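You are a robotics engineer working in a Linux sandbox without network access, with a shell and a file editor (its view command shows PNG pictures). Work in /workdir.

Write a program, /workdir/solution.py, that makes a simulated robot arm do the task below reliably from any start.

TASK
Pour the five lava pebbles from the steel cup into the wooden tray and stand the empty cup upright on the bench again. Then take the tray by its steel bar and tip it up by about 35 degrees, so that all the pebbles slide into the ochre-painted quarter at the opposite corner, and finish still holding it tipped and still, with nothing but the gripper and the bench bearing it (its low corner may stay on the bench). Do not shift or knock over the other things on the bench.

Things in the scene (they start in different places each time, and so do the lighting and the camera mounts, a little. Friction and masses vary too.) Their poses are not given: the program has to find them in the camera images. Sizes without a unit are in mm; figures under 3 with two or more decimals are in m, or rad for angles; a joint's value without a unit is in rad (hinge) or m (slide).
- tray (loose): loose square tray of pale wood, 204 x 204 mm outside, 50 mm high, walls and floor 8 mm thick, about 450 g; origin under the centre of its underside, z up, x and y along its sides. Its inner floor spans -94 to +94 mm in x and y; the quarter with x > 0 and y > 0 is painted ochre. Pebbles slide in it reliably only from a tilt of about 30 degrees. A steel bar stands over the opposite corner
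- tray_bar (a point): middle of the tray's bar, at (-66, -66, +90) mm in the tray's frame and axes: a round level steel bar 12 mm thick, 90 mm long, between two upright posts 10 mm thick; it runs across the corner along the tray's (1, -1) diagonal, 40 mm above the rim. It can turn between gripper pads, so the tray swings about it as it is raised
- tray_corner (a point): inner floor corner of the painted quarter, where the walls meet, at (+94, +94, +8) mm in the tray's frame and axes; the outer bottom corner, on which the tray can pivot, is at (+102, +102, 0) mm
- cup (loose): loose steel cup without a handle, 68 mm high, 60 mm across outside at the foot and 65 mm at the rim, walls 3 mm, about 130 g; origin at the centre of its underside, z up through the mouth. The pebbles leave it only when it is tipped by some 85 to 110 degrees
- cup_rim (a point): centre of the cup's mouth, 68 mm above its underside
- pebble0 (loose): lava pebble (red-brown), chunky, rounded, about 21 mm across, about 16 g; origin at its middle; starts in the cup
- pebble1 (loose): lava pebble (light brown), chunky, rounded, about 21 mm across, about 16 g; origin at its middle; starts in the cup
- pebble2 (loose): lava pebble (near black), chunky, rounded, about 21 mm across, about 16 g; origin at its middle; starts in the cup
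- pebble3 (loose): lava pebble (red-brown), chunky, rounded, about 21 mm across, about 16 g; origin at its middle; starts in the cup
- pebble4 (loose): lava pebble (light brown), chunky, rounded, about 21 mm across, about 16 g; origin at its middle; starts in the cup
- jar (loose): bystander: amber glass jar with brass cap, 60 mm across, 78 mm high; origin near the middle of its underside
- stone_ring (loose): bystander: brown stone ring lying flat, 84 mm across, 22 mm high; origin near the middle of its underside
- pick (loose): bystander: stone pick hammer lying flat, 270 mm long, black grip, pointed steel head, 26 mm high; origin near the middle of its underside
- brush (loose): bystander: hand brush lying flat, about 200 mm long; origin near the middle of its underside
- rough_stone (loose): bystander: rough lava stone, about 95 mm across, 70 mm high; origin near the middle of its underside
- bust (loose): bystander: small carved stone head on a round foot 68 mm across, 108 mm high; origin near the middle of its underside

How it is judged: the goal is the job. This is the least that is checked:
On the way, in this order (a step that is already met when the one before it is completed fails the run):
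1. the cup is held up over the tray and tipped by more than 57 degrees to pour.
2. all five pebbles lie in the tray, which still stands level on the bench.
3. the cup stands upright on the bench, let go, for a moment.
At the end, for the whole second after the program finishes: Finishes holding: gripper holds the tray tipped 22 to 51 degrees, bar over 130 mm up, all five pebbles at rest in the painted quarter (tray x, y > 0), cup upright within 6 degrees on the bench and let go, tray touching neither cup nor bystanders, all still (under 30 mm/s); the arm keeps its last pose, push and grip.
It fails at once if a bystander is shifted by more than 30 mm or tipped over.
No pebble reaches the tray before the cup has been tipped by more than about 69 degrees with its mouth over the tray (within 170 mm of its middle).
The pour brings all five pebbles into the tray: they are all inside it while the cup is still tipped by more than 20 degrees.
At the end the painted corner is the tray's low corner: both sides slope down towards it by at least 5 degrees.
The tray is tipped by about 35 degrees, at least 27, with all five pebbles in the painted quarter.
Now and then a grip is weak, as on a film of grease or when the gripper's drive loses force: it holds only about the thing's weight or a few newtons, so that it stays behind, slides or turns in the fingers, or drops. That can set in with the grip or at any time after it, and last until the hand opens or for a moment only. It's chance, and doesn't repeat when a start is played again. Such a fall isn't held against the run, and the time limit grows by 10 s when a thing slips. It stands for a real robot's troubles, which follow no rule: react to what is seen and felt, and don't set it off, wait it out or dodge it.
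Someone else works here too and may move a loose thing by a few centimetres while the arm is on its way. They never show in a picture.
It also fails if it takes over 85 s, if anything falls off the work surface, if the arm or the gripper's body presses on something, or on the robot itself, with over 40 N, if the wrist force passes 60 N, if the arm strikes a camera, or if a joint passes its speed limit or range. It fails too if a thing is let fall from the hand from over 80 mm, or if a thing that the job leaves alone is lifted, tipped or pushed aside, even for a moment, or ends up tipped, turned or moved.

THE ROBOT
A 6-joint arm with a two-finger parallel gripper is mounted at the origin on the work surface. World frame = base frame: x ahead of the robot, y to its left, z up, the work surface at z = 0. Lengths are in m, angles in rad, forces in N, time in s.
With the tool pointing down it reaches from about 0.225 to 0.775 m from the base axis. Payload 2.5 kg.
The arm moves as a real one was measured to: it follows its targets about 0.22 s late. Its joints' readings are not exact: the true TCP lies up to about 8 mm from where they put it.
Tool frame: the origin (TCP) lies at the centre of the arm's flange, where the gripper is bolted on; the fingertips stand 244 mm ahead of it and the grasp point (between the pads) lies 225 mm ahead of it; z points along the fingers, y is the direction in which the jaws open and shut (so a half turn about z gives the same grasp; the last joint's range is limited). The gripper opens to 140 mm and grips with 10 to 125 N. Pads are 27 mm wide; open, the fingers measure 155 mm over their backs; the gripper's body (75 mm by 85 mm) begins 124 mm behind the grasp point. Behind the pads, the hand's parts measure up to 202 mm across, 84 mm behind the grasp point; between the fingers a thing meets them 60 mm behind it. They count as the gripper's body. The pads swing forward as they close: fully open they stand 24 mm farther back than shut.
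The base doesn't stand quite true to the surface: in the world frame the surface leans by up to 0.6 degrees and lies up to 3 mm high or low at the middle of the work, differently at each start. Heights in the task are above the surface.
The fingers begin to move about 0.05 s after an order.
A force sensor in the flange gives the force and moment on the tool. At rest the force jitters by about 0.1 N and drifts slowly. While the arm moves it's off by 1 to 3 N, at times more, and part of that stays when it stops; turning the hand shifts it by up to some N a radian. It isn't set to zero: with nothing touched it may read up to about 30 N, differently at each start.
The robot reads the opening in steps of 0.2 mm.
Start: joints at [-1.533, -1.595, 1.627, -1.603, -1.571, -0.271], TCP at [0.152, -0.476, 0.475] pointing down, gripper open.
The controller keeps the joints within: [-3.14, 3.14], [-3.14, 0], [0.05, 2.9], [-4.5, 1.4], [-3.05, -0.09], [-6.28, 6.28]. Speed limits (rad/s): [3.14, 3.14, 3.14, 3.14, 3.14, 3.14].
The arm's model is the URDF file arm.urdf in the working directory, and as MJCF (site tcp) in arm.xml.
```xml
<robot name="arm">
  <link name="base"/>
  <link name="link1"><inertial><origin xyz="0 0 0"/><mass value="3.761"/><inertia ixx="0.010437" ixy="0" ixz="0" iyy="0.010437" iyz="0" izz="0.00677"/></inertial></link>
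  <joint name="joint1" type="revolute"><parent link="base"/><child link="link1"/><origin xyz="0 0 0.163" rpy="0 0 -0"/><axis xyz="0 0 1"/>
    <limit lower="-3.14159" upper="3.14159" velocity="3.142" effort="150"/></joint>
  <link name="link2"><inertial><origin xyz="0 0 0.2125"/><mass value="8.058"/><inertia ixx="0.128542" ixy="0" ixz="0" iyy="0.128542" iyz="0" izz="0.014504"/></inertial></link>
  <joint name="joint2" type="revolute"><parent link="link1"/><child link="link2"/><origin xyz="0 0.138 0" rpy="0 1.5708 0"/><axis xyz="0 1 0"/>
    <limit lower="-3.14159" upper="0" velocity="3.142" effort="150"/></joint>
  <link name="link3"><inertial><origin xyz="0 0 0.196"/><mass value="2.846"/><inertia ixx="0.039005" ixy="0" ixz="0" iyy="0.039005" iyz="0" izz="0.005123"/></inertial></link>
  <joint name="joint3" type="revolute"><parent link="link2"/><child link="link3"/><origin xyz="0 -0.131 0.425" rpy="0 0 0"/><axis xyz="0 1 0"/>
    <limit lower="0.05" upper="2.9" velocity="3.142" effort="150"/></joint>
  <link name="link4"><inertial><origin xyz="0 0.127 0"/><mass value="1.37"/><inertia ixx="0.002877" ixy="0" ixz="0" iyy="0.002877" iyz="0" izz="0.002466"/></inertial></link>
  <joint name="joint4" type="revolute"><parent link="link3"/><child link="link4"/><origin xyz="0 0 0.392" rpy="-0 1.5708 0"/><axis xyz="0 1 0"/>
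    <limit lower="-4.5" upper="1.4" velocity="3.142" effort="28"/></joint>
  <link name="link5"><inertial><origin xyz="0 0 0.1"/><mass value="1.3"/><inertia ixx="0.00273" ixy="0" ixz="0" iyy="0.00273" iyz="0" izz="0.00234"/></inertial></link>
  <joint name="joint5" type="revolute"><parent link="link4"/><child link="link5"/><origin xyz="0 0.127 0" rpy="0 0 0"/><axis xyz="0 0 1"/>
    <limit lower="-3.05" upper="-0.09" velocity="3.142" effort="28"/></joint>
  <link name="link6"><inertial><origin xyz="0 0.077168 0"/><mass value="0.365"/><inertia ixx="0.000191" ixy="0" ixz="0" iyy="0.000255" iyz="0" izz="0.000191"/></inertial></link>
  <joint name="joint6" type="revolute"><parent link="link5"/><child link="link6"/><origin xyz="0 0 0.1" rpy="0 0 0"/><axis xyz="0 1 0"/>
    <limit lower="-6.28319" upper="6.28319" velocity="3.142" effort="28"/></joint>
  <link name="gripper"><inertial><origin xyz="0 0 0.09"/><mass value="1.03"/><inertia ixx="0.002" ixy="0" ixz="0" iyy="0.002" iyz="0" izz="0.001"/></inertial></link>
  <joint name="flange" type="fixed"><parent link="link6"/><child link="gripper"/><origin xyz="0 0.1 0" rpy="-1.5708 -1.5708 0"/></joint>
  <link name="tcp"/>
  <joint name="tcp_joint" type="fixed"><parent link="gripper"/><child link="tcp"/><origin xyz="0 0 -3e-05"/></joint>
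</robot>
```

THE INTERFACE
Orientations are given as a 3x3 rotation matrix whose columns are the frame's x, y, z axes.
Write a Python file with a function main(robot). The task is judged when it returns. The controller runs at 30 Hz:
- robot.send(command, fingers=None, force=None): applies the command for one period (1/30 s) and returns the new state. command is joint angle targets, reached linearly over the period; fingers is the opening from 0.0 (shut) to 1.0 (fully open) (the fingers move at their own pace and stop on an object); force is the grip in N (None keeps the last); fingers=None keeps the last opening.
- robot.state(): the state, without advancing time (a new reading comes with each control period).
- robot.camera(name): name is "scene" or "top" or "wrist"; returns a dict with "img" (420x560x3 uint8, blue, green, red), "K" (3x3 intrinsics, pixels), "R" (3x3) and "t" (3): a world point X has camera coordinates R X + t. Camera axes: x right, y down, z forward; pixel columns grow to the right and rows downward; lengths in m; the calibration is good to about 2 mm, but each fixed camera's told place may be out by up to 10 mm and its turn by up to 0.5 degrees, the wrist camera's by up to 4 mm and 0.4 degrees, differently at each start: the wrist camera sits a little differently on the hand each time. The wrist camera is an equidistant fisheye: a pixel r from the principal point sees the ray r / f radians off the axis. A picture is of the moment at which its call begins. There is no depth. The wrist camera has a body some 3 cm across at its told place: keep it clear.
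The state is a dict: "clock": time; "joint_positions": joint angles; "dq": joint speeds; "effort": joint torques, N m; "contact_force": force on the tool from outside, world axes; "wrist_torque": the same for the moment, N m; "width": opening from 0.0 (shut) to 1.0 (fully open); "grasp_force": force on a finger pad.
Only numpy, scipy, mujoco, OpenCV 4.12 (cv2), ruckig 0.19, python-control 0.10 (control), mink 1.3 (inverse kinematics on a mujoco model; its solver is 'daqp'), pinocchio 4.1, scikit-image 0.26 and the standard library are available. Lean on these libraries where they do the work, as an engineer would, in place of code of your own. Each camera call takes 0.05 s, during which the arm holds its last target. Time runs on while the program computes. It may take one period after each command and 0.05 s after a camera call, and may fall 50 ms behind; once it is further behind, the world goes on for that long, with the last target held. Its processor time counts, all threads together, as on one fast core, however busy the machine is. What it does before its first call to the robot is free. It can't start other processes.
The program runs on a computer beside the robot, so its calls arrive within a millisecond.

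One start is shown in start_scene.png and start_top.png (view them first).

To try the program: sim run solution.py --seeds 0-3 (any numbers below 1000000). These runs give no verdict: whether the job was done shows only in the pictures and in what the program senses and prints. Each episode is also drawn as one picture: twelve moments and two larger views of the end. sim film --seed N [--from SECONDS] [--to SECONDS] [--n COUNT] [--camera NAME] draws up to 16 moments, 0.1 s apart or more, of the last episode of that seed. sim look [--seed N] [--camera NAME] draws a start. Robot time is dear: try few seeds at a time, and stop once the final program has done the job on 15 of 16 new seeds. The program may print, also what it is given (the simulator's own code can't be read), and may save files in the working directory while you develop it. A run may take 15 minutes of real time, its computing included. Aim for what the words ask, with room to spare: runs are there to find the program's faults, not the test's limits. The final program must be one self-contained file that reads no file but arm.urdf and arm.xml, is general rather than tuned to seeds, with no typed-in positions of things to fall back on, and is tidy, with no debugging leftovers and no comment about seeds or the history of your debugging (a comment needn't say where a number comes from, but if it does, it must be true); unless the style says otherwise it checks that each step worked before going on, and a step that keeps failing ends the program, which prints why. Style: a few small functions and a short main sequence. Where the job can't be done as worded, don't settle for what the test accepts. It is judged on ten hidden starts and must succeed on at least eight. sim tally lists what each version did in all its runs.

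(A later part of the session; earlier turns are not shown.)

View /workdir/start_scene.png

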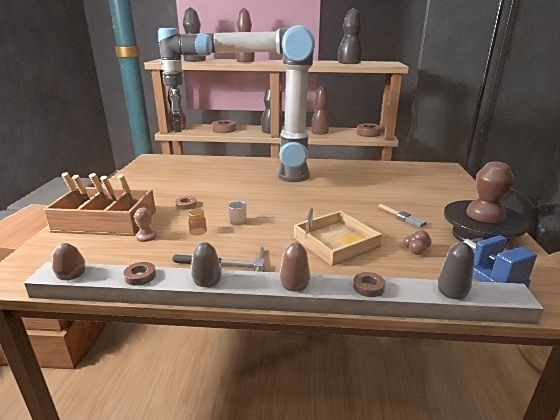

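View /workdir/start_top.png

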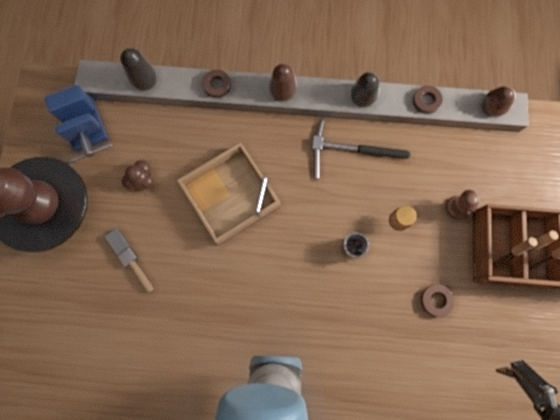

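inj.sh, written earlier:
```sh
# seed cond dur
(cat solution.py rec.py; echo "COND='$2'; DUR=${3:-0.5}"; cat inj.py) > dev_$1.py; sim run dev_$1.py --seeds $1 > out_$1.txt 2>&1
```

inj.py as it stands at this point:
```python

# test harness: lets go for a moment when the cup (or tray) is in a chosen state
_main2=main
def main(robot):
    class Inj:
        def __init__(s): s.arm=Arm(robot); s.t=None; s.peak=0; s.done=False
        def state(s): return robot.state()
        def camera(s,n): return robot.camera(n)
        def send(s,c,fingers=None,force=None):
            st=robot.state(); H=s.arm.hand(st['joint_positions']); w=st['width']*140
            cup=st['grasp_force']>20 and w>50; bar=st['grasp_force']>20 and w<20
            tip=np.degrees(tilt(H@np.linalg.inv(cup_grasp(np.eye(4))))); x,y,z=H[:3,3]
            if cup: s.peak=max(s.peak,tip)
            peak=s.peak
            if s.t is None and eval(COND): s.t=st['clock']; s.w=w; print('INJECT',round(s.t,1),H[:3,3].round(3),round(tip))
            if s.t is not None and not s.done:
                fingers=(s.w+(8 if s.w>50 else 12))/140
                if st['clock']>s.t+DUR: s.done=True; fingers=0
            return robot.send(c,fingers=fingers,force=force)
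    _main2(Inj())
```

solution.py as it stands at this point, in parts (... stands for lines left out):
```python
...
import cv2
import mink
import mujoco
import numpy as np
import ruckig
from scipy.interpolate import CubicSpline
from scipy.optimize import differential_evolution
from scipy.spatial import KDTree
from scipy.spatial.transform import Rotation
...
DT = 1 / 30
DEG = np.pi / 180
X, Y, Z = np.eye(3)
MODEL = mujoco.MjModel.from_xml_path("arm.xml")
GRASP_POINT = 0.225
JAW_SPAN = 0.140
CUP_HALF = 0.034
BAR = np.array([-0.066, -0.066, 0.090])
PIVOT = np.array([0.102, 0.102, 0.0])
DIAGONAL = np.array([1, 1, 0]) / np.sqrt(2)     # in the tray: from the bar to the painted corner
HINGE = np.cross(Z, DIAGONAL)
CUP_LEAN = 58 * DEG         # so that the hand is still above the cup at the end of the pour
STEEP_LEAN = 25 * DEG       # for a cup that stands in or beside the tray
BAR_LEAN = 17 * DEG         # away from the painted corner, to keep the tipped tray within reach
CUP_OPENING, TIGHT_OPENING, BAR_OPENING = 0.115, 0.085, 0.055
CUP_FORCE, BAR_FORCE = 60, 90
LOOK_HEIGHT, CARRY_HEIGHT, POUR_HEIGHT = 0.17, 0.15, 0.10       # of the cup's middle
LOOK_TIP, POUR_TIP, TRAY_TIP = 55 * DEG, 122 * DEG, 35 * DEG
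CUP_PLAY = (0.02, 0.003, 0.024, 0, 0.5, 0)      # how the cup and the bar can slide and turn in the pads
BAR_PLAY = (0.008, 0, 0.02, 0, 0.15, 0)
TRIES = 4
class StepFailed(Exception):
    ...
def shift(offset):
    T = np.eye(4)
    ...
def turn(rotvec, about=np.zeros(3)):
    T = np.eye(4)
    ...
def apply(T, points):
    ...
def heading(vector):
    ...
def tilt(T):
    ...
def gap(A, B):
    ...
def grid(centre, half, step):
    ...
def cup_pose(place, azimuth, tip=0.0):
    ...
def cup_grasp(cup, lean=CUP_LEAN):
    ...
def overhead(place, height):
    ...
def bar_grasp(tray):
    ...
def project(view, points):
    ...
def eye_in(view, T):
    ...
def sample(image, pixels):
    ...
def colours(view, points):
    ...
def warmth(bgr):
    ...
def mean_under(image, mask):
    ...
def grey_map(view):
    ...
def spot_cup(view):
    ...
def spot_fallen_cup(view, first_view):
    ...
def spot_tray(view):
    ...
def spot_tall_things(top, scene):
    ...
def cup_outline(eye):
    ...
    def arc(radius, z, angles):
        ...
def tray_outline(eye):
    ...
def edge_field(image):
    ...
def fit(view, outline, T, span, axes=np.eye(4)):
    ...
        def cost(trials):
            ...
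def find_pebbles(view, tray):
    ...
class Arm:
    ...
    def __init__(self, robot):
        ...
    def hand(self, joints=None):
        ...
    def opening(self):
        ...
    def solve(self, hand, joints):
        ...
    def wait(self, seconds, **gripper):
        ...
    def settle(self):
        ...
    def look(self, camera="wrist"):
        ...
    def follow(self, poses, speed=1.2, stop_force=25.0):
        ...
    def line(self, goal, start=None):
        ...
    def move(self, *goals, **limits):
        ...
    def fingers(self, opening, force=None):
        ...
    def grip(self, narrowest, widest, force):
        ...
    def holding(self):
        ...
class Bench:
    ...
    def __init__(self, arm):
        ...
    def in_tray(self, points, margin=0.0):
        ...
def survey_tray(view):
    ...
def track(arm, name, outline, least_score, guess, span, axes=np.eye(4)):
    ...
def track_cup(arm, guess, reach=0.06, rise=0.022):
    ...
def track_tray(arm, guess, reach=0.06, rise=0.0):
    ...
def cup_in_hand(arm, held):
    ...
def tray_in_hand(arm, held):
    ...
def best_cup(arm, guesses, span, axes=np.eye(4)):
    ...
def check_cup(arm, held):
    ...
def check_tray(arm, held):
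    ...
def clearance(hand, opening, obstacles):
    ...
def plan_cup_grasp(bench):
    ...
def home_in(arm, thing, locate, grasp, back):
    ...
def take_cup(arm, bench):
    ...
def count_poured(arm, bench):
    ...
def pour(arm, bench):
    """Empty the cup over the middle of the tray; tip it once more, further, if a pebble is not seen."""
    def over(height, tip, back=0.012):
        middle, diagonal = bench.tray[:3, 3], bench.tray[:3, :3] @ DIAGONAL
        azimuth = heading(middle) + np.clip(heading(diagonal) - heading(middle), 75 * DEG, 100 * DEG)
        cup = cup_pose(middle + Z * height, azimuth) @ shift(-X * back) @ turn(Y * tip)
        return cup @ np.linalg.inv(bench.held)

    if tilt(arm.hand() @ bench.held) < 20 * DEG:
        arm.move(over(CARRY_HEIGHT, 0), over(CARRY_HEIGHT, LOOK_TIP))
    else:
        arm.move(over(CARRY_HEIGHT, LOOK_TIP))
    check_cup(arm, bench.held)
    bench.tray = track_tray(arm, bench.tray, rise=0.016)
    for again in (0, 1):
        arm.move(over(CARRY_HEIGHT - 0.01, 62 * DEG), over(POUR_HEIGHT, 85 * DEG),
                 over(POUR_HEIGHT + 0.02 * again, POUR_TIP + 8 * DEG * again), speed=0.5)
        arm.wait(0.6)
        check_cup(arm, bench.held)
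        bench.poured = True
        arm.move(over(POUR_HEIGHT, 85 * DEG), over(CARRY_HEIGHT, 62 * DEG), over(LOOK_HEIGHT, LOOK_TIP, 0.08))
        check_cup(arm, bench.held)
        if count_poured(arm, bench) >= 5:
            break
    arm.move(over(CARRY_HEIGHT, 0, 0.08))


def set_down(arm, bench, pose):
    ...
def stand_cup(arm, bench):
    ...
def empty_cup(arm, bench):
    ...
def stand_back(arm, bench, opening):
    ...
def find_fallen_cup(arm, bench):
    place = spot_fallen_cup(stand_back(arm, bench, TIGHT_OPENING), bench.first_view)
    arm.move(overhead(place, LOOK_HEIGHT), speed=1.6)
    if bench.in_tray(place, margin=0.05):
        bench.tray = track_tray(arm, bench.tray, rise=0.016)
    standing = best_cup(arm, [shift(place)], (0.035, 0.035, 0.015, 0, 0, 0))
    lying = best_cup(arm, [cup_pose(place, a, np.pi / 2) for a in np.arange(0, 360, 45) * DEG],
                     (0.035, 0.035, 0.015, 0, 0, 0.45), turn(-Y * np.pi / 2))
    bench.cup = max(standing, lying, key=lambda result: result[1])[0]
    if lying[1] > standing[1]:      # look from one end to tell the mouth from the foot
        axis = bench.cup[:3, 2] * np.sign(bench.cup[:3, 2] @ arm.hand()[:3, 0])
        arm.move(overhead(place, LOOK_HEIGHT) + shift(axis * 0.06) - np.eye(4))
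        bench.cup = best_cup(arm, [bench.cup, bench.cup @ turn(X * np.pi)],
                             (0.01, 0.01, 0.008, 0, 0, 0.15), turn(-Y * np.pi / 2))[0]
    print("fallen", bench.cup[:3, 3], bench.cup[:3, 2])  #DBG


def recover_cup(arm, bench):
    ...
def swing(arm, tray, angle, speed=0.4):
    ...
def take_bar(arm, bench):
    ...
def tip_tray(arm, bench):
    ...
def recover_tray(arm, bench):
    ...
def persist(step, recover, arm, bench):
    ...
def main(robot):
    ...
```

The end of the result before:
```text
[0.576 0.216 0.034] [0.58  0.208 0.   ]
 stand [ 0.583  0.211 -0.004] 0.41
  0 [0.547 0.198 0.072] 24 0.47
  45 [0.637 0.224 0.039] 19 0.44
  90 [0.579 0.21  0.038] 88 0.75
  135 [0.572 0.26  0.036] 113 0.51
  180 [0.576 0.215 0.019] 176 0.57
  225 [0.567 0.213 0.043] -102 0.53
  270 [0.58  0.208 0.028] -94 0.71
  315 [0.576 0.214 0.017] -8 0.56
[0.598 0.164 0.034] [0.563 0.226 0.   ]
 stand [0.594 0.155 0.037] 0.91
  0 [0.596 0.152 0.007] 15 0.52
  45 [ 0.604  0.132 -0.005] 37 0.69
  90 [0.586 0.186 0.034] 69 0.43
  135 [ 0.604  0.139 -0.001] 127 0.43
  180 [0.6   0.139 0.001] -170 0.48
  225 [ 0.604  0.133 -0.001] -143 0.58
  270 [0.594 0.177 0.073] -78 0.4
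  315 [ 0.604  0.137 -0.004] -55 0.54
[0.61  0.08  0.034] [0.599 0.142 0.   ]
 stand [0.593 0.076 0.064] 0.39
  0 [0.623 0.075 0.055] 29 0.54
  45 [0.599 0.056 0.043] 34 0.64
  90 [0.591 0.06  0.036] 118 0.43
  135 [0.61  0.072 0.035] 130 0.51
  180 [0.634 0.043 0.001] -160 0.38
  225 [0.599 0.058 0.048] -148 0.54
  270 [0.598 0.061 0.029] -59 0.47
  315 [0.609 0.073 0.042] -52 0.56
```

```bash
cd /workdir; python3 - <<'E'
s=open('solution.py').read()
def rep(a,b):
    global s
    assert s.count(a)==1,a
    s=s.replace(a,b)
rep('''rise=0.016)
    standing =''','''rise=0.016)
    place[2] = bench.tray[2, 3] + CUP_HALF + 0.004 * bench.in_tray(place)
    standing =''')
s=s.replace("(0.035, 0.035, 0.015, 0, 0,","(0.035, 0.035, 0.005, 0, 0,").replace("(0.01, 0.01, 0.008, 0, 0, 0.15)","(0.012, 0.012, 0.005, 0, 0, 0.15)")
rep("arm.move(overhead(place, LOOK_HEIGHT) + shift(axis * 0.06) - np.eye(4))","arm.move(shift(axis * 0.06) @ arm.hand())")
open('solution.py','w').write(s)
s=open('inj.py').read()
rep("            if s.t is not None and not s.done:","""            if DUR==0:
                if s.t is not None and fingers: s.done=True
                st=robot.send(c,fingers=fingers,force=force)
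                return dict(st,grasp_force=3.) if s.t is not None and not s.done else st
            if s.t is not None and not s.done:""")
open('inj.py','w').write(s)
E
sh inj.sh 20 'cup and z>0.13 and abs(y+0.09)<0.02' 0.3 & sh inj.sh 21 'cup and tip>80' 0.3 & sh inj.sh 22 'cup and tip>90' 0 & sh inj.sh 23 'bar and z>0.16' 0.3 & wait; cat out_2[0-3].txt | sed 's/(forces.*limit)//'
```

```text
seed 20: ran (64.92 s, 0.65 s of it while the program computed)
  peaks : {'wrist_N': 10.13, 'joint_speed': 0.46}; upsets: ['tray was moved 26 mm at 9.6 s']
  printed:
    plan [ 0.448 -0.192  0.034] 0.036 70 58.00000000000001 0.115
    3.3 cup 1.12 [-5.3  9.8 -3. ] [ 0.  0. -0.] w115.0 f0
    4.6 cup 1.03 [1.  0.5 0.4] [ 0.  0. -0.] w115.0 f0
    6.0 cup 1.02 [ 0.4 -1.3  0.1] [ 0.  0. -0.] w115.0 f0
    6.4 cup 1.08 [-0.4  1.4 -0.2] [ 0.  0. -0.] w60.0 f60
    7.4 cup 1.08 [-0.1 -0.1 -0. ] [ 0.   0.3 -0. ] w60.0 f60
    8.8 cup 1.22 [-0.1  0.   0. ] [0.  0.2 0. ] w60.0 f60
    INJECT 9.5 [ 0.47  -0.108  0.146] 0
    10.6 s, empty_cup: the thing has dropped from the fingers
    best [np.float64(1.09)]
    best [np.float64(0.58), np.float64(0.57), np.float64(0.32), np.float64(0.59), np.float64(0.64), np.float64(0.56), np.float64(0.39), np.float64(0.53)]
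    fallen [ 0.48932632 -0.04483374  0.02907496] [0. 0. 1.]
    plan [ 0.489 -0.045  0.029] 0.036 70 58.00000000000001 0.115
    18.0 cup 1.07 [0.2 5.9 1.6] [ 0.  0. -0.] w115.0 f0
    19.3 cup 1.01 [0.7 0.3 0.4] [ 0.  0. -0.] w115.0 f0
    20.7 cup 1.05 [ 0.9 -0.3 -0.5] [ 0.  0. -0.] w115.0 f0
    21.1 cup 1.12 [-0.9  1.2 -0. ] [ 0.  0. -0.] w60.3 f59
    22.1 cup 1.08 [-0.2  0.   0.1] [ 0.   0.2 -0. ] w60.3 f60
    23.4 cup 1.16 [ 0.1 -0.1 -0.3] [ 0.   0.2 -0. ] w60.3 f60
    25.8 cup 0.82 [-0.   0.1  0.5] [ 0.   0.4 -0. ] w60.3 f60
    25.8 tray 0.72 [-2.9  2.1 -2.1] [ 0.   0.  -0.9] w60.3 f60
    29.6 cup 1.16 [0.2 0.2 0.7] [ 0.  -0.7  0. ] w60.0 f60
    31.9 cup 0.80 [0.5 0.  0.3] [-0.  -0.2  0. ] w60.0 f60
    pebbles 4
    36.2 cup 1.20 [0.4 0.1 0.7] [-0.  -0.8 -0. ] w60.0 f60
    38.7 cup 0.80 [0.5 0.1 0.4] [-0.  -0.2  0. ] w60.0 f60
    pebbles 4
    42.4 cup 1.25 [ 0.5 -0.1 -0.1] [-0.  -0.8  0. ] w60.0 f60
    43.8 cup 1.08 [-0.3  0.1  0.2] [0.  0.2 0. ] w60.0 f60
    touch False 0.00014809322379107093
    47.7 cup 1.13 [-1.3 -0.3 -0.6] [ 0.  0. -0.] w85.1 f0
    50.8 tray 0.80 [ 0.7  4.3 -1.9] [0.  0.  0.1] w54.9 f0
    52.0 tray 0.69 [ 0.9 -0.3  0. ] [ 0.   0.  -0.3] w54.9 f0
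    53.1 tray 0.68 [ 0.3 -0.1  0. ] [ 0.   0.  -0.1] w54.9 f0
    53.6 tray 0.71 [ 0.6 -0.2  0. ] [0. 0. 0.] w7.2 f89
    56.9 tray 0.71 [-0.1 -0.   1. ] [-0.   0.4 -0. ] w7.0 f92
    tilt 35.43855865074312 4
    60.2 tray 0.72 [-0.1  0.   1.4] [-0.   0.5  0. ] w7.0 f92
    tilt 35.52306729285055 3
    63.5 tray 0.72 [-0.  0.  1.] [0.  0.5 0. ] w7.0 f92
    tilt 35.48280397657445 4
    Holding the tray tipped; 4 of 5 pebbles seen in the painted quarter.
    data/r_19502801.pkl
seed 20 drawn, picture: /workdir/pics/film_31_20.png
1 run
seed 21: ran (56.94 s, 0.79 s of it while the program computed)
  peaks : {'wrist_N': 7.1, 'joint_speed': 0.51}
  printed:
    plan [ 0.582 -0.29   0.034] 0.033 40 58.00000000000001 0.115
    2.4 cup 1.04 [-13.9  -6.4  -5. ] [ 0.  0. -0.] w115.0 f0
    3.6 cup 1.09 [0.6 0.5 1.9] [ 0.  0. -0.] w115.0 f0
    5.3 cup 1.01 [ 0.6 -0.9 -0.3] [0. 0. 0.] w115.0 f0
    5.8 cup 0.99 [-0.4  0.6  0.8] [0. 0. 0.] w60.3 f60
    6.7 cup 1.06 [-0.5 -0.  -0.1] [-0.   0.8  0. ] w60.3 f60
    8.2 cup 1.23 [-0.4  0.1 -0.2] [ 0.   0.8 -0. ] w60.3 f60
    11.5 cup 0.96 [-0.6  0.3  0.3] [ 0.   1.1 -0. ] w60.3 f60
    11.5 tray 0.65 [-16.1  10.9  -0.4] [ 0.   0.  -0.7] w60.3 f60
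    INJECT 12.8 [0.523 0.113 0.103] 80
    13.9 s, empty_cup: the thing has dropped from the fingers
    19.8 tray 0.81 [-16.8  11.3  -1. ] [ 0.   0.  -0.9] w85.1 f0
    best [np.float64(0.35)]
    best [np.float64(0.39), np.float64(0.5), np.float64(1.13), np.float64(1.13), np.float64(0.38), np.float64(0.39), np.float64(1.03), np.float64(1.03)]
    best [np.float64(1.21), np.float64(1.15)]
    fallen [0.50651719 0.13010246 0.03685302] [-3.68911737e-01  9.29464432e-01  2.22044605e-16]
    plan [0.507 0.13  0.037] 0.014 -263 58.00000000000001 0.115
    23.2 cup 1.15 [ 1.1 -1.1  0.2] [ 0.   0.  -0.2] w115.0 f0
    24.5 cup 1.13 [0.5 0.7 1.2] [ 0.  -0.   0.2] w115.0 f0
    25.8 cup 1.13 [-1.   1.5  1.2] [ 0.  -0.  -0.3] w115.0 f0
    26.3 cup 1.02 [ 0.6 -0.6 -0.3] [ 0.   0.  -0.2] w61.7 f60
    27.2 cup 1.14 [ 0.3 -0.   0.5] [-0.  -1.3  0. ] w61.7 f60
    28.6 cup 1.07 [ 0.3 -0.   0.4] [-0.  -1.2  0. ] w61.7 f60
    31.5 cup 0.94 [ 0.3 -0.2 -0.2] [-0.  -0.6 -0. ] w61.7 f61
    31.5 tray 0.72 [0.7 0.6 0.2] [ 0.   0.  -0.1] w61.7 f61
    35.4 cup 1.25 [0.2 0.  0.7] [-0.  -1.5 -0. ] w61.7 f61
    37.6 cup 1.00 [ 0.9 -0.2 -0.2] [-0.  -1.2  0. ] w61.7 f61
    pebbles 5
    42.2 cup 1.30 [ 1.  -0.3 -0.7] [-0.  -1.7 -0. ] w61.7 f61
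    43.5 cup 1.11 [0.  0.  0.1] [ 0.  -0.1  0. ] w61.7 f61
    touch False 0.00026265318158028017
    47.5 cup 1.04 [-0.6 -0.1 -2.4] [ 0.  0. -0.] w85.1 f0
    49.7 tray 0.77 [-0.3 -0.4 -0.1] [0.  0.  0.1] w54.9 f0
    50.9 tray 0.72 [ 0.6 -0.2  0. ] [ 0.   0.  -0.2] w54.9 f0
    52.0 tray 0.67 [0.1 0.1 0. ] [ 0.   0.  -0.2] w54.9 f0
    52.5 tray 0.64 [-0.3 -0.4  0. ] [0.  0.  0.2] w7.0 f90
    55.5 tray 0.59 [-0.5  0.   1.5] [0. 0. 0.] w7.0 f89
    tilt 34.99913360471979 5
    Holding the tray tipped; 5 of 5 pebbles seen in the painted quarter.
    data/r_19489765.pkl
seed 21 drawn, picture: /workdir/pics/film_34_21.png
1 run
seed 22: ran (59.95 s, 0.22 s of it while the program computed)
  peaks : {'wrist_N': 9.17, 'joint_speed': 0.38}
  printed:
    plan [ 0.446 -0.114  0.034] 0.036 70 58.00000000000001 0.115
    3.3 cup 1.11 [ 3.8  6.4 -8. ] [0. 0. 0.] w115.0 f0
    4.7 cup 1.04 [0.3 0.1 1.1] [0. 0. 0.] w115.0 f0
    6.0 cup 1.05 [-0.2 -1.5 -0.1] [0. 0. 0.] w115.0 f0
    6.5 cup 1.19 [-0.1  0.5  0.2] [0. 0. 0.] w61.5 f60
    7.5 cup 1.14 [-0.2  0.   0.1] [-0.   0.1  0. ] w61.2 f60
    8.9 cup 1.25 [-0.  -0.  -0.1] [-0.  0.  0.] w61.2 f60
    11.4 cup 0.97 [0.1 0.2 0.5] [ 0.  -0.7 -0. ] w61.2 f60
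    11.4 tray 0.78 [-1.8 -2.3 -6.1] [ 0.   0.  -0.4] w61.2 f60
    INJECT 13.2 [0.556 0.12  0.088] 91
    15.2 s, empty_cup: the grip on the cup has given way
    best [np.float64(0.93), np.float64(0.54), np.float64(0.38), np.float64(0.38)]
    19.9 cup 1.30 [-0.2 -0.3 -0.4] [ 0. -0. -0.] w61.0 f3
    21.4 cup 1.16 [-0.   0.   0.1] [-0. -0. -0.] w61.0 f3
    touch False 4.2307164987469975e-05
    25.3 cup 1.15 [-0.  -0.4 -0.9] [ 0.  0. -0.] w85.1 f0
    plan [ 0.45  -0.109  0.026] 0.036 65 58.00000000000001 0.115
    26.4 cup 1.11 [ 0.3 -0.1  0.3] [ 0.  0. -0.] w115.0 f0
    27.7 cup 1.01 [-0.2 -0.1  1.3] [ 0.  0. -0.] w115.0 f0
    29.1 cup 1.03 [ 0.5 -0.7 -1.1] [0. 0. 0.] w115.0 f0
    29.6 cup 1.12 [-0.1  0.4  0.3] [0. 0. 0.] w61.7 f60
    30.6 cup 1.10 [-0.5  0.   0.4] [ 0.   0.3 -0. ] w61.7 f60
    32.0 cup 1.23 [-0. -0.  0.] [ 0.  -0.1  0. ] w61.7 f60
    34.5 cup 0.94 [0.1 0.3 0.4] [0.  0.1 0. ] w61.7 f60
    34.5 tray 0.80 [-0.  -0.  -0.1] [0.  0.  0.1] w61.7 f60
    38.4 cup 1.28 [-0.5  0.2  1.1] [-0.   0.1 -0. ] w61.7 f60
    40.6 cup 0.89 [-0.2  0.4  0.7] [0.  0.2 0. ] w61.7 f60
    pebbles 5
    44.3 cup 1.22 [ 0.1  0.  -0.2] [ 0.  0. -0.] w61.7 f60
    45.7 cup 1.11 [-0.2 -0.   0.2] [ 0.  -0.1 -0. ] w61.7 f60
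    touch False 0.00022154295891994163
    49.6 cup 1.14 [-0.5  0.7 -0.7] [ 0.  0. -0.] w85.1 f0
    52.5 tray 0.85 [ 0.2  4.  -1.1] [ 0.   0.  -0.3] w54.9 f0
    53.7 tray 0.76 [0.4 0.3 0. ] [ 0.   0.  -0.3] w54.9 f0
    54.9 tray 0.73 [ 0.3 -0.2  0. ] [0.  0.  0.1] w54.9 f0
    55.3 tray 0.73 [ 0.2 -0.3  0. ] [0.  0.  0.1] w7.5 f89
    58.5 tray 0.73 [-0. -0. -0.] [ 0.   0.1 -0. ] w7.5 f88
    tilt 35.06453062370487 5
    Holding the tray tipped; 5 of 5 pebbles seen in the painted quarter.
    data/r_19504466.pkl
seed 22 drawn, picture: /workdir/pics/film_33_22.png
1 run
seed 23: ran (50.28 s, 0.23 s of it while the program computed)
  peaks : {'wrist_N': 8.02, 'joint_speed': 0.51}; upsets: ['tray was moved 27 mm at 9.7 s']
  printed:
    plan [ 0.596 -0.312  0.034] 0.033 30 58.00000000000001 0.115
    2.6 cup 1.08 [-6.1  3.4 -3.5] [ 0.  0. -0.] w115.0 f0
    3.9 cup 1.12 [ 1.8 -0.  -0.1] [0. 0. 0.] w115.0 f0
    5.3 cup 1.07 [-0.5 -0.5  1.6] [ 0.  0. -0.] w115.0 f0
    5.8 cup 1.07 [ 1.   0.1 -0.4] [ 0.  0. -0.] w61.0 f61
    6.8 cup 1.20 [-0.7  0.   0.5] [-0.   0.4 -0. ] w61.0 f61
    8.2 cup 1.30 [-0.7  0.1  0.5] [ 0.   0.4 -0. ] w61.0 f61
    11.5 cup 1.02 [-0.3  0.2  0.4] [-0.   0.2  0. ] w61.0 f61
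    11.5 tray 0.74 [19.  11.1  0.6] [ 0.   0.  -0.1] w61.0 f61
    15.3 cup 1.27 [-0.5 -0.   1.4] [-0.  -0.7 -0. ] w61.0 f60
    17.5 cup 1.00 [0.1 0.1 0.9] [ 0.  -0.5  0. ] w61.0 f60
    pebbles 5
    22.1 cup 1.26 [-0.1 -0.1  0.4] [ 0.  -0.9  0. ] w61.0 f60
    23.5 cup 1.15 [-0.2  0.   0.1] [ 0.   0.1 -0. ] w61.0 f60
    touch False 0.00048806562268465664
    27.4 cup 1.09 [-1.9  1.  -1.8] [ 0.  0. -0.] w85.1 f0
    29.8 tray 0.88 [-3.   4.7 -2.4] [0. 0. 0.] w54.9 f0
    31.0 tray 0.79 [0.8 0.4 0. ] [ 0.  0. -0.] w54.9 f0
    32.1 tray 0.72 [0.4 0.1 0. ] [ 0.   0.  -0.1] w54.9 f0
    32.6 tray 0.75 [-1.5 -1.1  0. ] [0.  0.  0.1] w7.0 f90
    INJECT 34.1 [0.579 0.154 0.162] 58
    35.1 s, tip_tray: the thing has dropped from the fingers
    41.7 tray 0.88 [-8.5  5.2 -1.9] [ 0.   0.  -0.3] w54.9 f0
    43.0 tray 0.81 [0.7 0.4 0. ] [ 0.   0.  -0.3] w54.9 f0
    44.1 tray 0.72 [0.7 0.3 0. ] [0.  0.  0.2] w54.9 f0
    44.6 tray 0.73 [-1.1 -1.4  0. ] [0. 0. 0.] w7.0 f90
    48.9 tray 0.64 [0.3 0.  3.1] [-0.   0.1 -0. ] w7.0 f89
    tilt 35.12028224402134 5
    Holding the tray tipped; 5 of 5 pebbles seen in the painted quarter.
    data/r_19457384.pkl
seed 23 drawn, picture: /workdir/pics/film_32_23.png
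1 run
```

View /workdir/pics/film_31_20.png

View /workdir/pics/film_34_21.png

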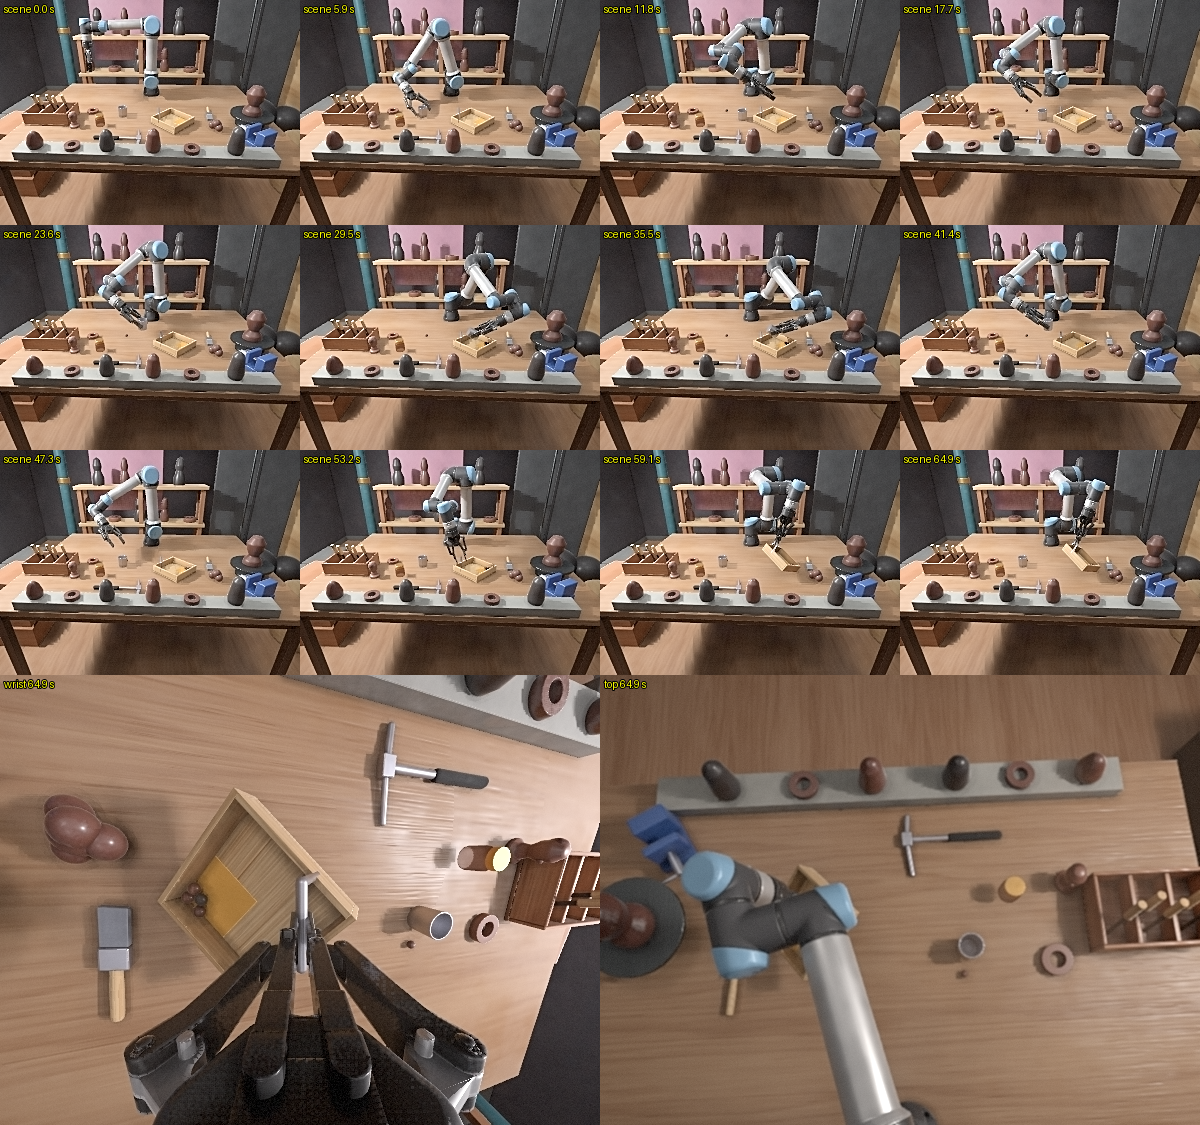

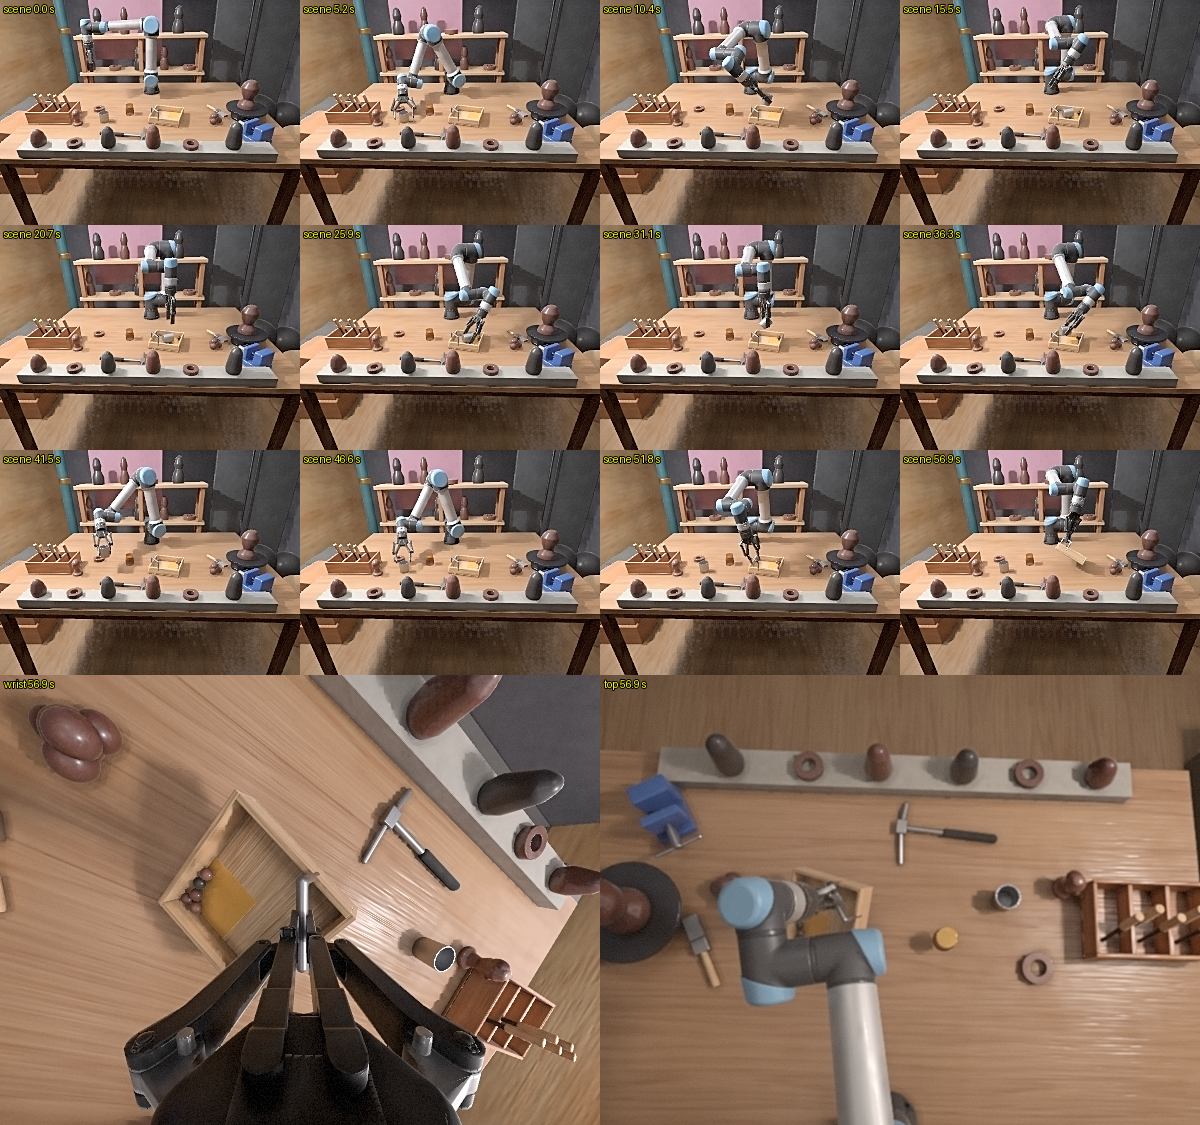

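```bash
cd /workdir; cat > t3.py <<'E'
from solution import *
import pickle,glob,itertools
class R:
    def __init__(s,V=None): s.V=V
    def state(s): return {'joint_positions':np.array([-1.533,-1.595,1.627,-1.603,-1.571,-.271])}
    def camera(s,n): return s.V[n]
arm=Arm(R())
q0=arm.target
for p in arm.line(overhead([.55,.15],.2)): q0=arm.solve(p,q0)
def run(goals):
    q=q0; cur=arm.hand(q); lo=9; Q=[]
    for g in goals:
        for p in arm.line(g,cur): q=arm.solve(p,q); Q.append(q)
        cur=g
    return np.array(Q)
for x,y,a in itertools.product((.48,.66),(.09,.26),(42,90,135)):
    T=shift([x,y,0])@turn(Z*(a-45)*DEG); m=T[:3,3]; az=heading(m)+np.clip(a*DEG-heading(m),75*DEG,100*DEG); out=[]
    ov=lambda h,t,b=.012: cup_grasp(cup_pose(m+Z*h,az)@shift(-X*b)@turn(Y*t*DEG))
    for goals in ([ov(.15,0,.08),ov(.15,55),ov(.1,122),ov(.12,130)],[shift(Z*.11)@bar_grasp(T),bar_grasp(T)]+[turn(T[:3,:3]@HINGE*t*DEG,apply(T,PIVOT))@bar_grasp(T) for t in(35,42)]):
        try: Q=run(goals); out.append('q3 %.2f..%.2f q5 %.2f..%.2f'%(Q[:,2].min(),Q[:,2].max(),Q[:,4].min(),Q[:,4].max()))
        except StepFailed as e: out.append(str(e))
    print(x,y,a,out)
for f in sorted(glob.glob('data/*.pkl')):
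    d=pickle.load(open(f,'rb'))
    V=d if isinstance(d,dict) else {n:[v for v in d[1] if v['name']==n][0] for n in('top','scene')}
    if V['scene'].get('state',{'clock':0})['clock']>1: continue
    plan_cup_grasp(Bench(Arm(R(V))))
E
OMP_NUM_THREADS=1 python3 t3.py
```

```bash
cd /workdir; sh inj.sh 24 'cup and np.abs(st["dq"]).max()>0.01 and st["grasp_force"]>50' 0.4 & sh inj.sh 25 'bar and z>0.16' 0 & sh inj.sh 26 'cup and peak>100 and y<-0.06' 0.3 & wait; cat out_2[4-6].txt | sed 's/(forces.*limit)//' | grep -v -E '^    [0-9.]+ (cup|tray) '
```

```text
0.48 0.09 42 ['q3 1.57..1.94 q5 -2.55..-0.87', 'q3 1.27..2.36 q5 -1.82..-1.29']
0.48 0.09 90 ['q3 1.61..1.91 q5 -2.60..-0.90', 'q3 1.57..1.98 q5 -1.99..-1.31']
0.48 0.09 135 ['q3 1.42..2.08 q5 -2.79..-1.05', 'q3 1.39..1.99 q5 -1.93..-1.43']
0.48 0.26 42 ['q3 1.39..1.81 q5 -2.57..-0.81', 'q3 0.97..2.33 q5 -1.73..-1.34']
0.48 0.26 90 ['q3 1.39..1.81 q5 -2.57..-0.81', 'q3 1.30..2.01 q5 -1.95..-1.28']
0.48 0.26 135 ['q3 1.24..1.94 q5 -2.81..-1.00', 'q3 1.37..1.72 q5 -1.99..-1.37']
0.66 0.09 42 ['q3 0.90..1.58 q5 -2.59..-0.72', 'q3 0.34..1.94 q5 -1.83..-1.31']
0.66 0.09 90 ['q3 1.11..1.56 q5 -2.68..-0.77', 'q3 1.09..1.53 q5 -2.00..-1.29']
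0.66 0.09 135 ['q3 0.72..1.60 q5 -2.82..-0.93', 'q3 0.60..1.59 q5 -1.91..-1.41']
0.66 0.26 42 ['q3 0.64..1.54 q5 -2.60..-0.69', 'the hand cannot reach [0.668 0.267 0.215]']
0.66 0.26 90 ['q3 0.64..1.54 q5 -2.60..-0.69', 'q3 0.66..1.52 q5 -1.97..-1.28']
0.66 0.26 135 ['q3 0.40..1.51 q5 -2.82..-0.91', 'q3 0.55..1.49 q5 -1.97..-1.36']
plan [ 0.466 -0.18   0.034] 0.033 50 58.00000000000001 0.115
plan [ 0.598 -0.338  0.034] 0.012 10 58.00000000000001 0.115
plan [ 0.422 -0.158  0.034] 0.036 70 58.00000000000001 0.115
plan [ 0.476 -0.154  0.034] 0.034 45 58.00000000000001 0.115
plan [ 0.48  -0.164  0.034] 0.035 55 58.00000000000001 0.115
plan [ 0.604 -0.308  0.034] 0.03 10 58.00000000000001 0.115
plan [ 0.478 -0.11   0.034] 0.035 60 58.00000000000001 0.115
plan [ 0.49  -0.14   0.034] 0.036 70 58.00000000000001 0.115
plan [ 0.418 -0.114  0.034] 0.036 70 58.00000000000001 0.115
plan [ 0.57  -0.268  0.034] 0.022 60 58.00000000000001 0.115
plan [ 0.62  -0.264  0.034] 0.033 40 58.00000000000001 0.115
plan [ 0.608 -0.272  0.034] 0.028 40 58.00000000000001 0.115
plan [ 0.604 -0.264  0.034] 0.034 45 58.00000000000001 0.115
plan [ 0.592 -0.274  0.034] 0.033 40 58.00000000000001 0.115
plan [ 0.456 -0.156  0.034] 0.036 65 58.00000000000001 0.115
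plan [ 0.434 -0.132  0.034] 0.036 70 58.00000000000001 0.115
plan [ 0.596 -0.312  0.034] 0.033 30 58.00000000000001 0.115
plan [ 0.582 -0.29   0.034] 0.033 40 58.00000000000001 0.115
plan [ 0.448 -0.192  0.034] 0.036 70 58.00000000000001 0.115
plan [ 0.446 -0.114  0.034] 0.036 70 58.00000000000001 0.115
plan [ 0.576 -0.324  0.034] 0.032 25 58.00000000000001 0.115
plan [ 0.466 -0.18   0.034] 0.033 50 58.00000000000001 0.115
plan [ 0.584 -0.276  0.034] 0.034 50 58.00000000000001 0.115
plan [ 0.598 -0.338  0.034] 0.012 10 58.00000000000001 0.115
plan [ 0.476 -0.154  0.034] 0.034 45 58.00000000000001 0.115
plan [ 0.422 -0.158  0.034] 0.036 70 58.00000000000001 0.115
plan [ 0.604 -0.308  0.034] 0.03 10 58.00000000000001 0.115
plan [ 0.49  -0.14   0.034] 0.036 70 58.00000000000001 0.115
plan [ 0.48  -0.166  0.034] 0.035 55 58.00000000000001 0.115
plan [ 0.57  -0.268  0.034] 0.022 60 58.00000000000001 0.115
plan [ 0.478 -0.11   0.034] 0.035 60 58.00000000000001 0.115
plan [ 0.418 -0.114  0.034] 0.036 70 58.00000000000001 0.115
```

```text
seed 24: ran (46.45 s, 0.27 s of it while the program computed)
  peaks : {'wrist_N': 7.03, 'joint_speed': 0.38}; upsets: ['tray was moved 35 mm at 18.9 s']
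  printed:
    plan [ 0.436 -0.11   0.034] 0.036 70 58.00000000000001 0.115
    INJECT 6.7 [ 0.439 -0.112  0.03 ] 0
    7.4 s, empty_cup: the cup has slipped in the fingers
    best [np.float64(0.97), np.float64(0.67), np.float64(0.72), np.float64(0.54)]
    touch False -0.0009674662264594208
    plan [ 0.432 -0.115  0.031] 0.036 70 58.00000000000001 0.115
    pebbles 5
    touch False -0.001242068040415878
    tilt 34.20545545205048 5
    Holding the tray tipped; 5 of 5 pebbles seen in the painted quarter.
    data/r_19705243.pkl
seed 24 drawn, picture: /workdir/pics/film_35_24.png
1 run
seed 25: ran (50.6 s, 0.13 s of it while the program computed)
  peaks : {'wrist_N': 5.6, 'joint_speed': 0.5}
  printed:
    plan [ 0.542 -0.322  0.034] 0.033 40 58.00000000000001 0.115
    pebbles 5
    touch False 0.0004961956490990953
    INJECT 33.5 [0.521 0.072 0.162] 58
    35.5 s, tip_tray: the grip on the bar has given way
    tilt 35.29660883891701 5
    Holding the tray tipped; 5 of 5 pebbles seen in the painted quarter.
    data/r_19725410.pkl
seed 25 drawn, picture: /workdir/pics/film_36_25.png
1 run
seed 26: ran (46.99 s, 1.97 s of it while the program computed)
  peaks : {'wrist_N': 4.59, 'joint_speed': 0.49}
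  printed:
    plan [ 0.556 -0.282  0.034] 0.035 60 58.00000000000001 0.115
    pebbles 5
    INJECT 19.9 [ 0.558 -0.077  0.141] 0
    20.9 s, empty_cup: the thing has dropped from the fingers
    best [np.float64(0.42)]
    best [np.float64(0.57), np.float64(0.45), np.float64(0.33), np.float64(0.52), np.float64(0.57), np.float64(0.45), np.float64(0.35), np.float64(0.57)]
    best [np.float64(0.51), np.float64(0.45)]
    fallen [ 0.62690114 -0.26194953  0.03015359] [-8.78098342e-01  4.78480200e-01  2.22044605e-16]
    plan [ 0.627 -0.262  0.03 ] 0.036 -186 58.00000000000001 0.115
    29.9 s, empty_cup: the cup is not where it should be
    best [np.float64(0.41)]
    best [np.float64(0.55), np.float64(0.46), np.float64(0.33), np.float64(0.53), np.float64(0.57), np.float64(0.4), np.float64(0.34), np.float64(0.55)]
    best [np.float64(0.51), np.float64(0.46)]
    fallen [ 0.62643194 -0.26273565  0.03037291] [-8.70133967e-01  4.92815259e-01  2.22044605e-16]
    plan [ 0.626 -0.263  0.03 ] 0.036 -187 58.00000000000001 0.115
    38.8 s, empty_cup: the cup is not where it should be
    best [np.float64(0.4)]
    best [np.float64(0.55), np.float64(0.46), np.float64(0.32), np.float64(0.53), np.float64(0.56), np.float64(0.45), np.float64(0.61), np.float64(0.55)]
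    best [np.float64(0.81), np.float64(0.67)]
    fallen [ 0.62205569 -0.30348254  0.02319469] [ 6.73938254e-01 -7.38787676e-01  2.22044605e-16]
    45.6 s, empty_cup: there is no room for the fingers round the cup
    Stopped: empty_cup failed 4 times
    data/r_19676163.pkl
seed 26 drawn, picture: /workdir/pics/film_37_26.png
1 run
```

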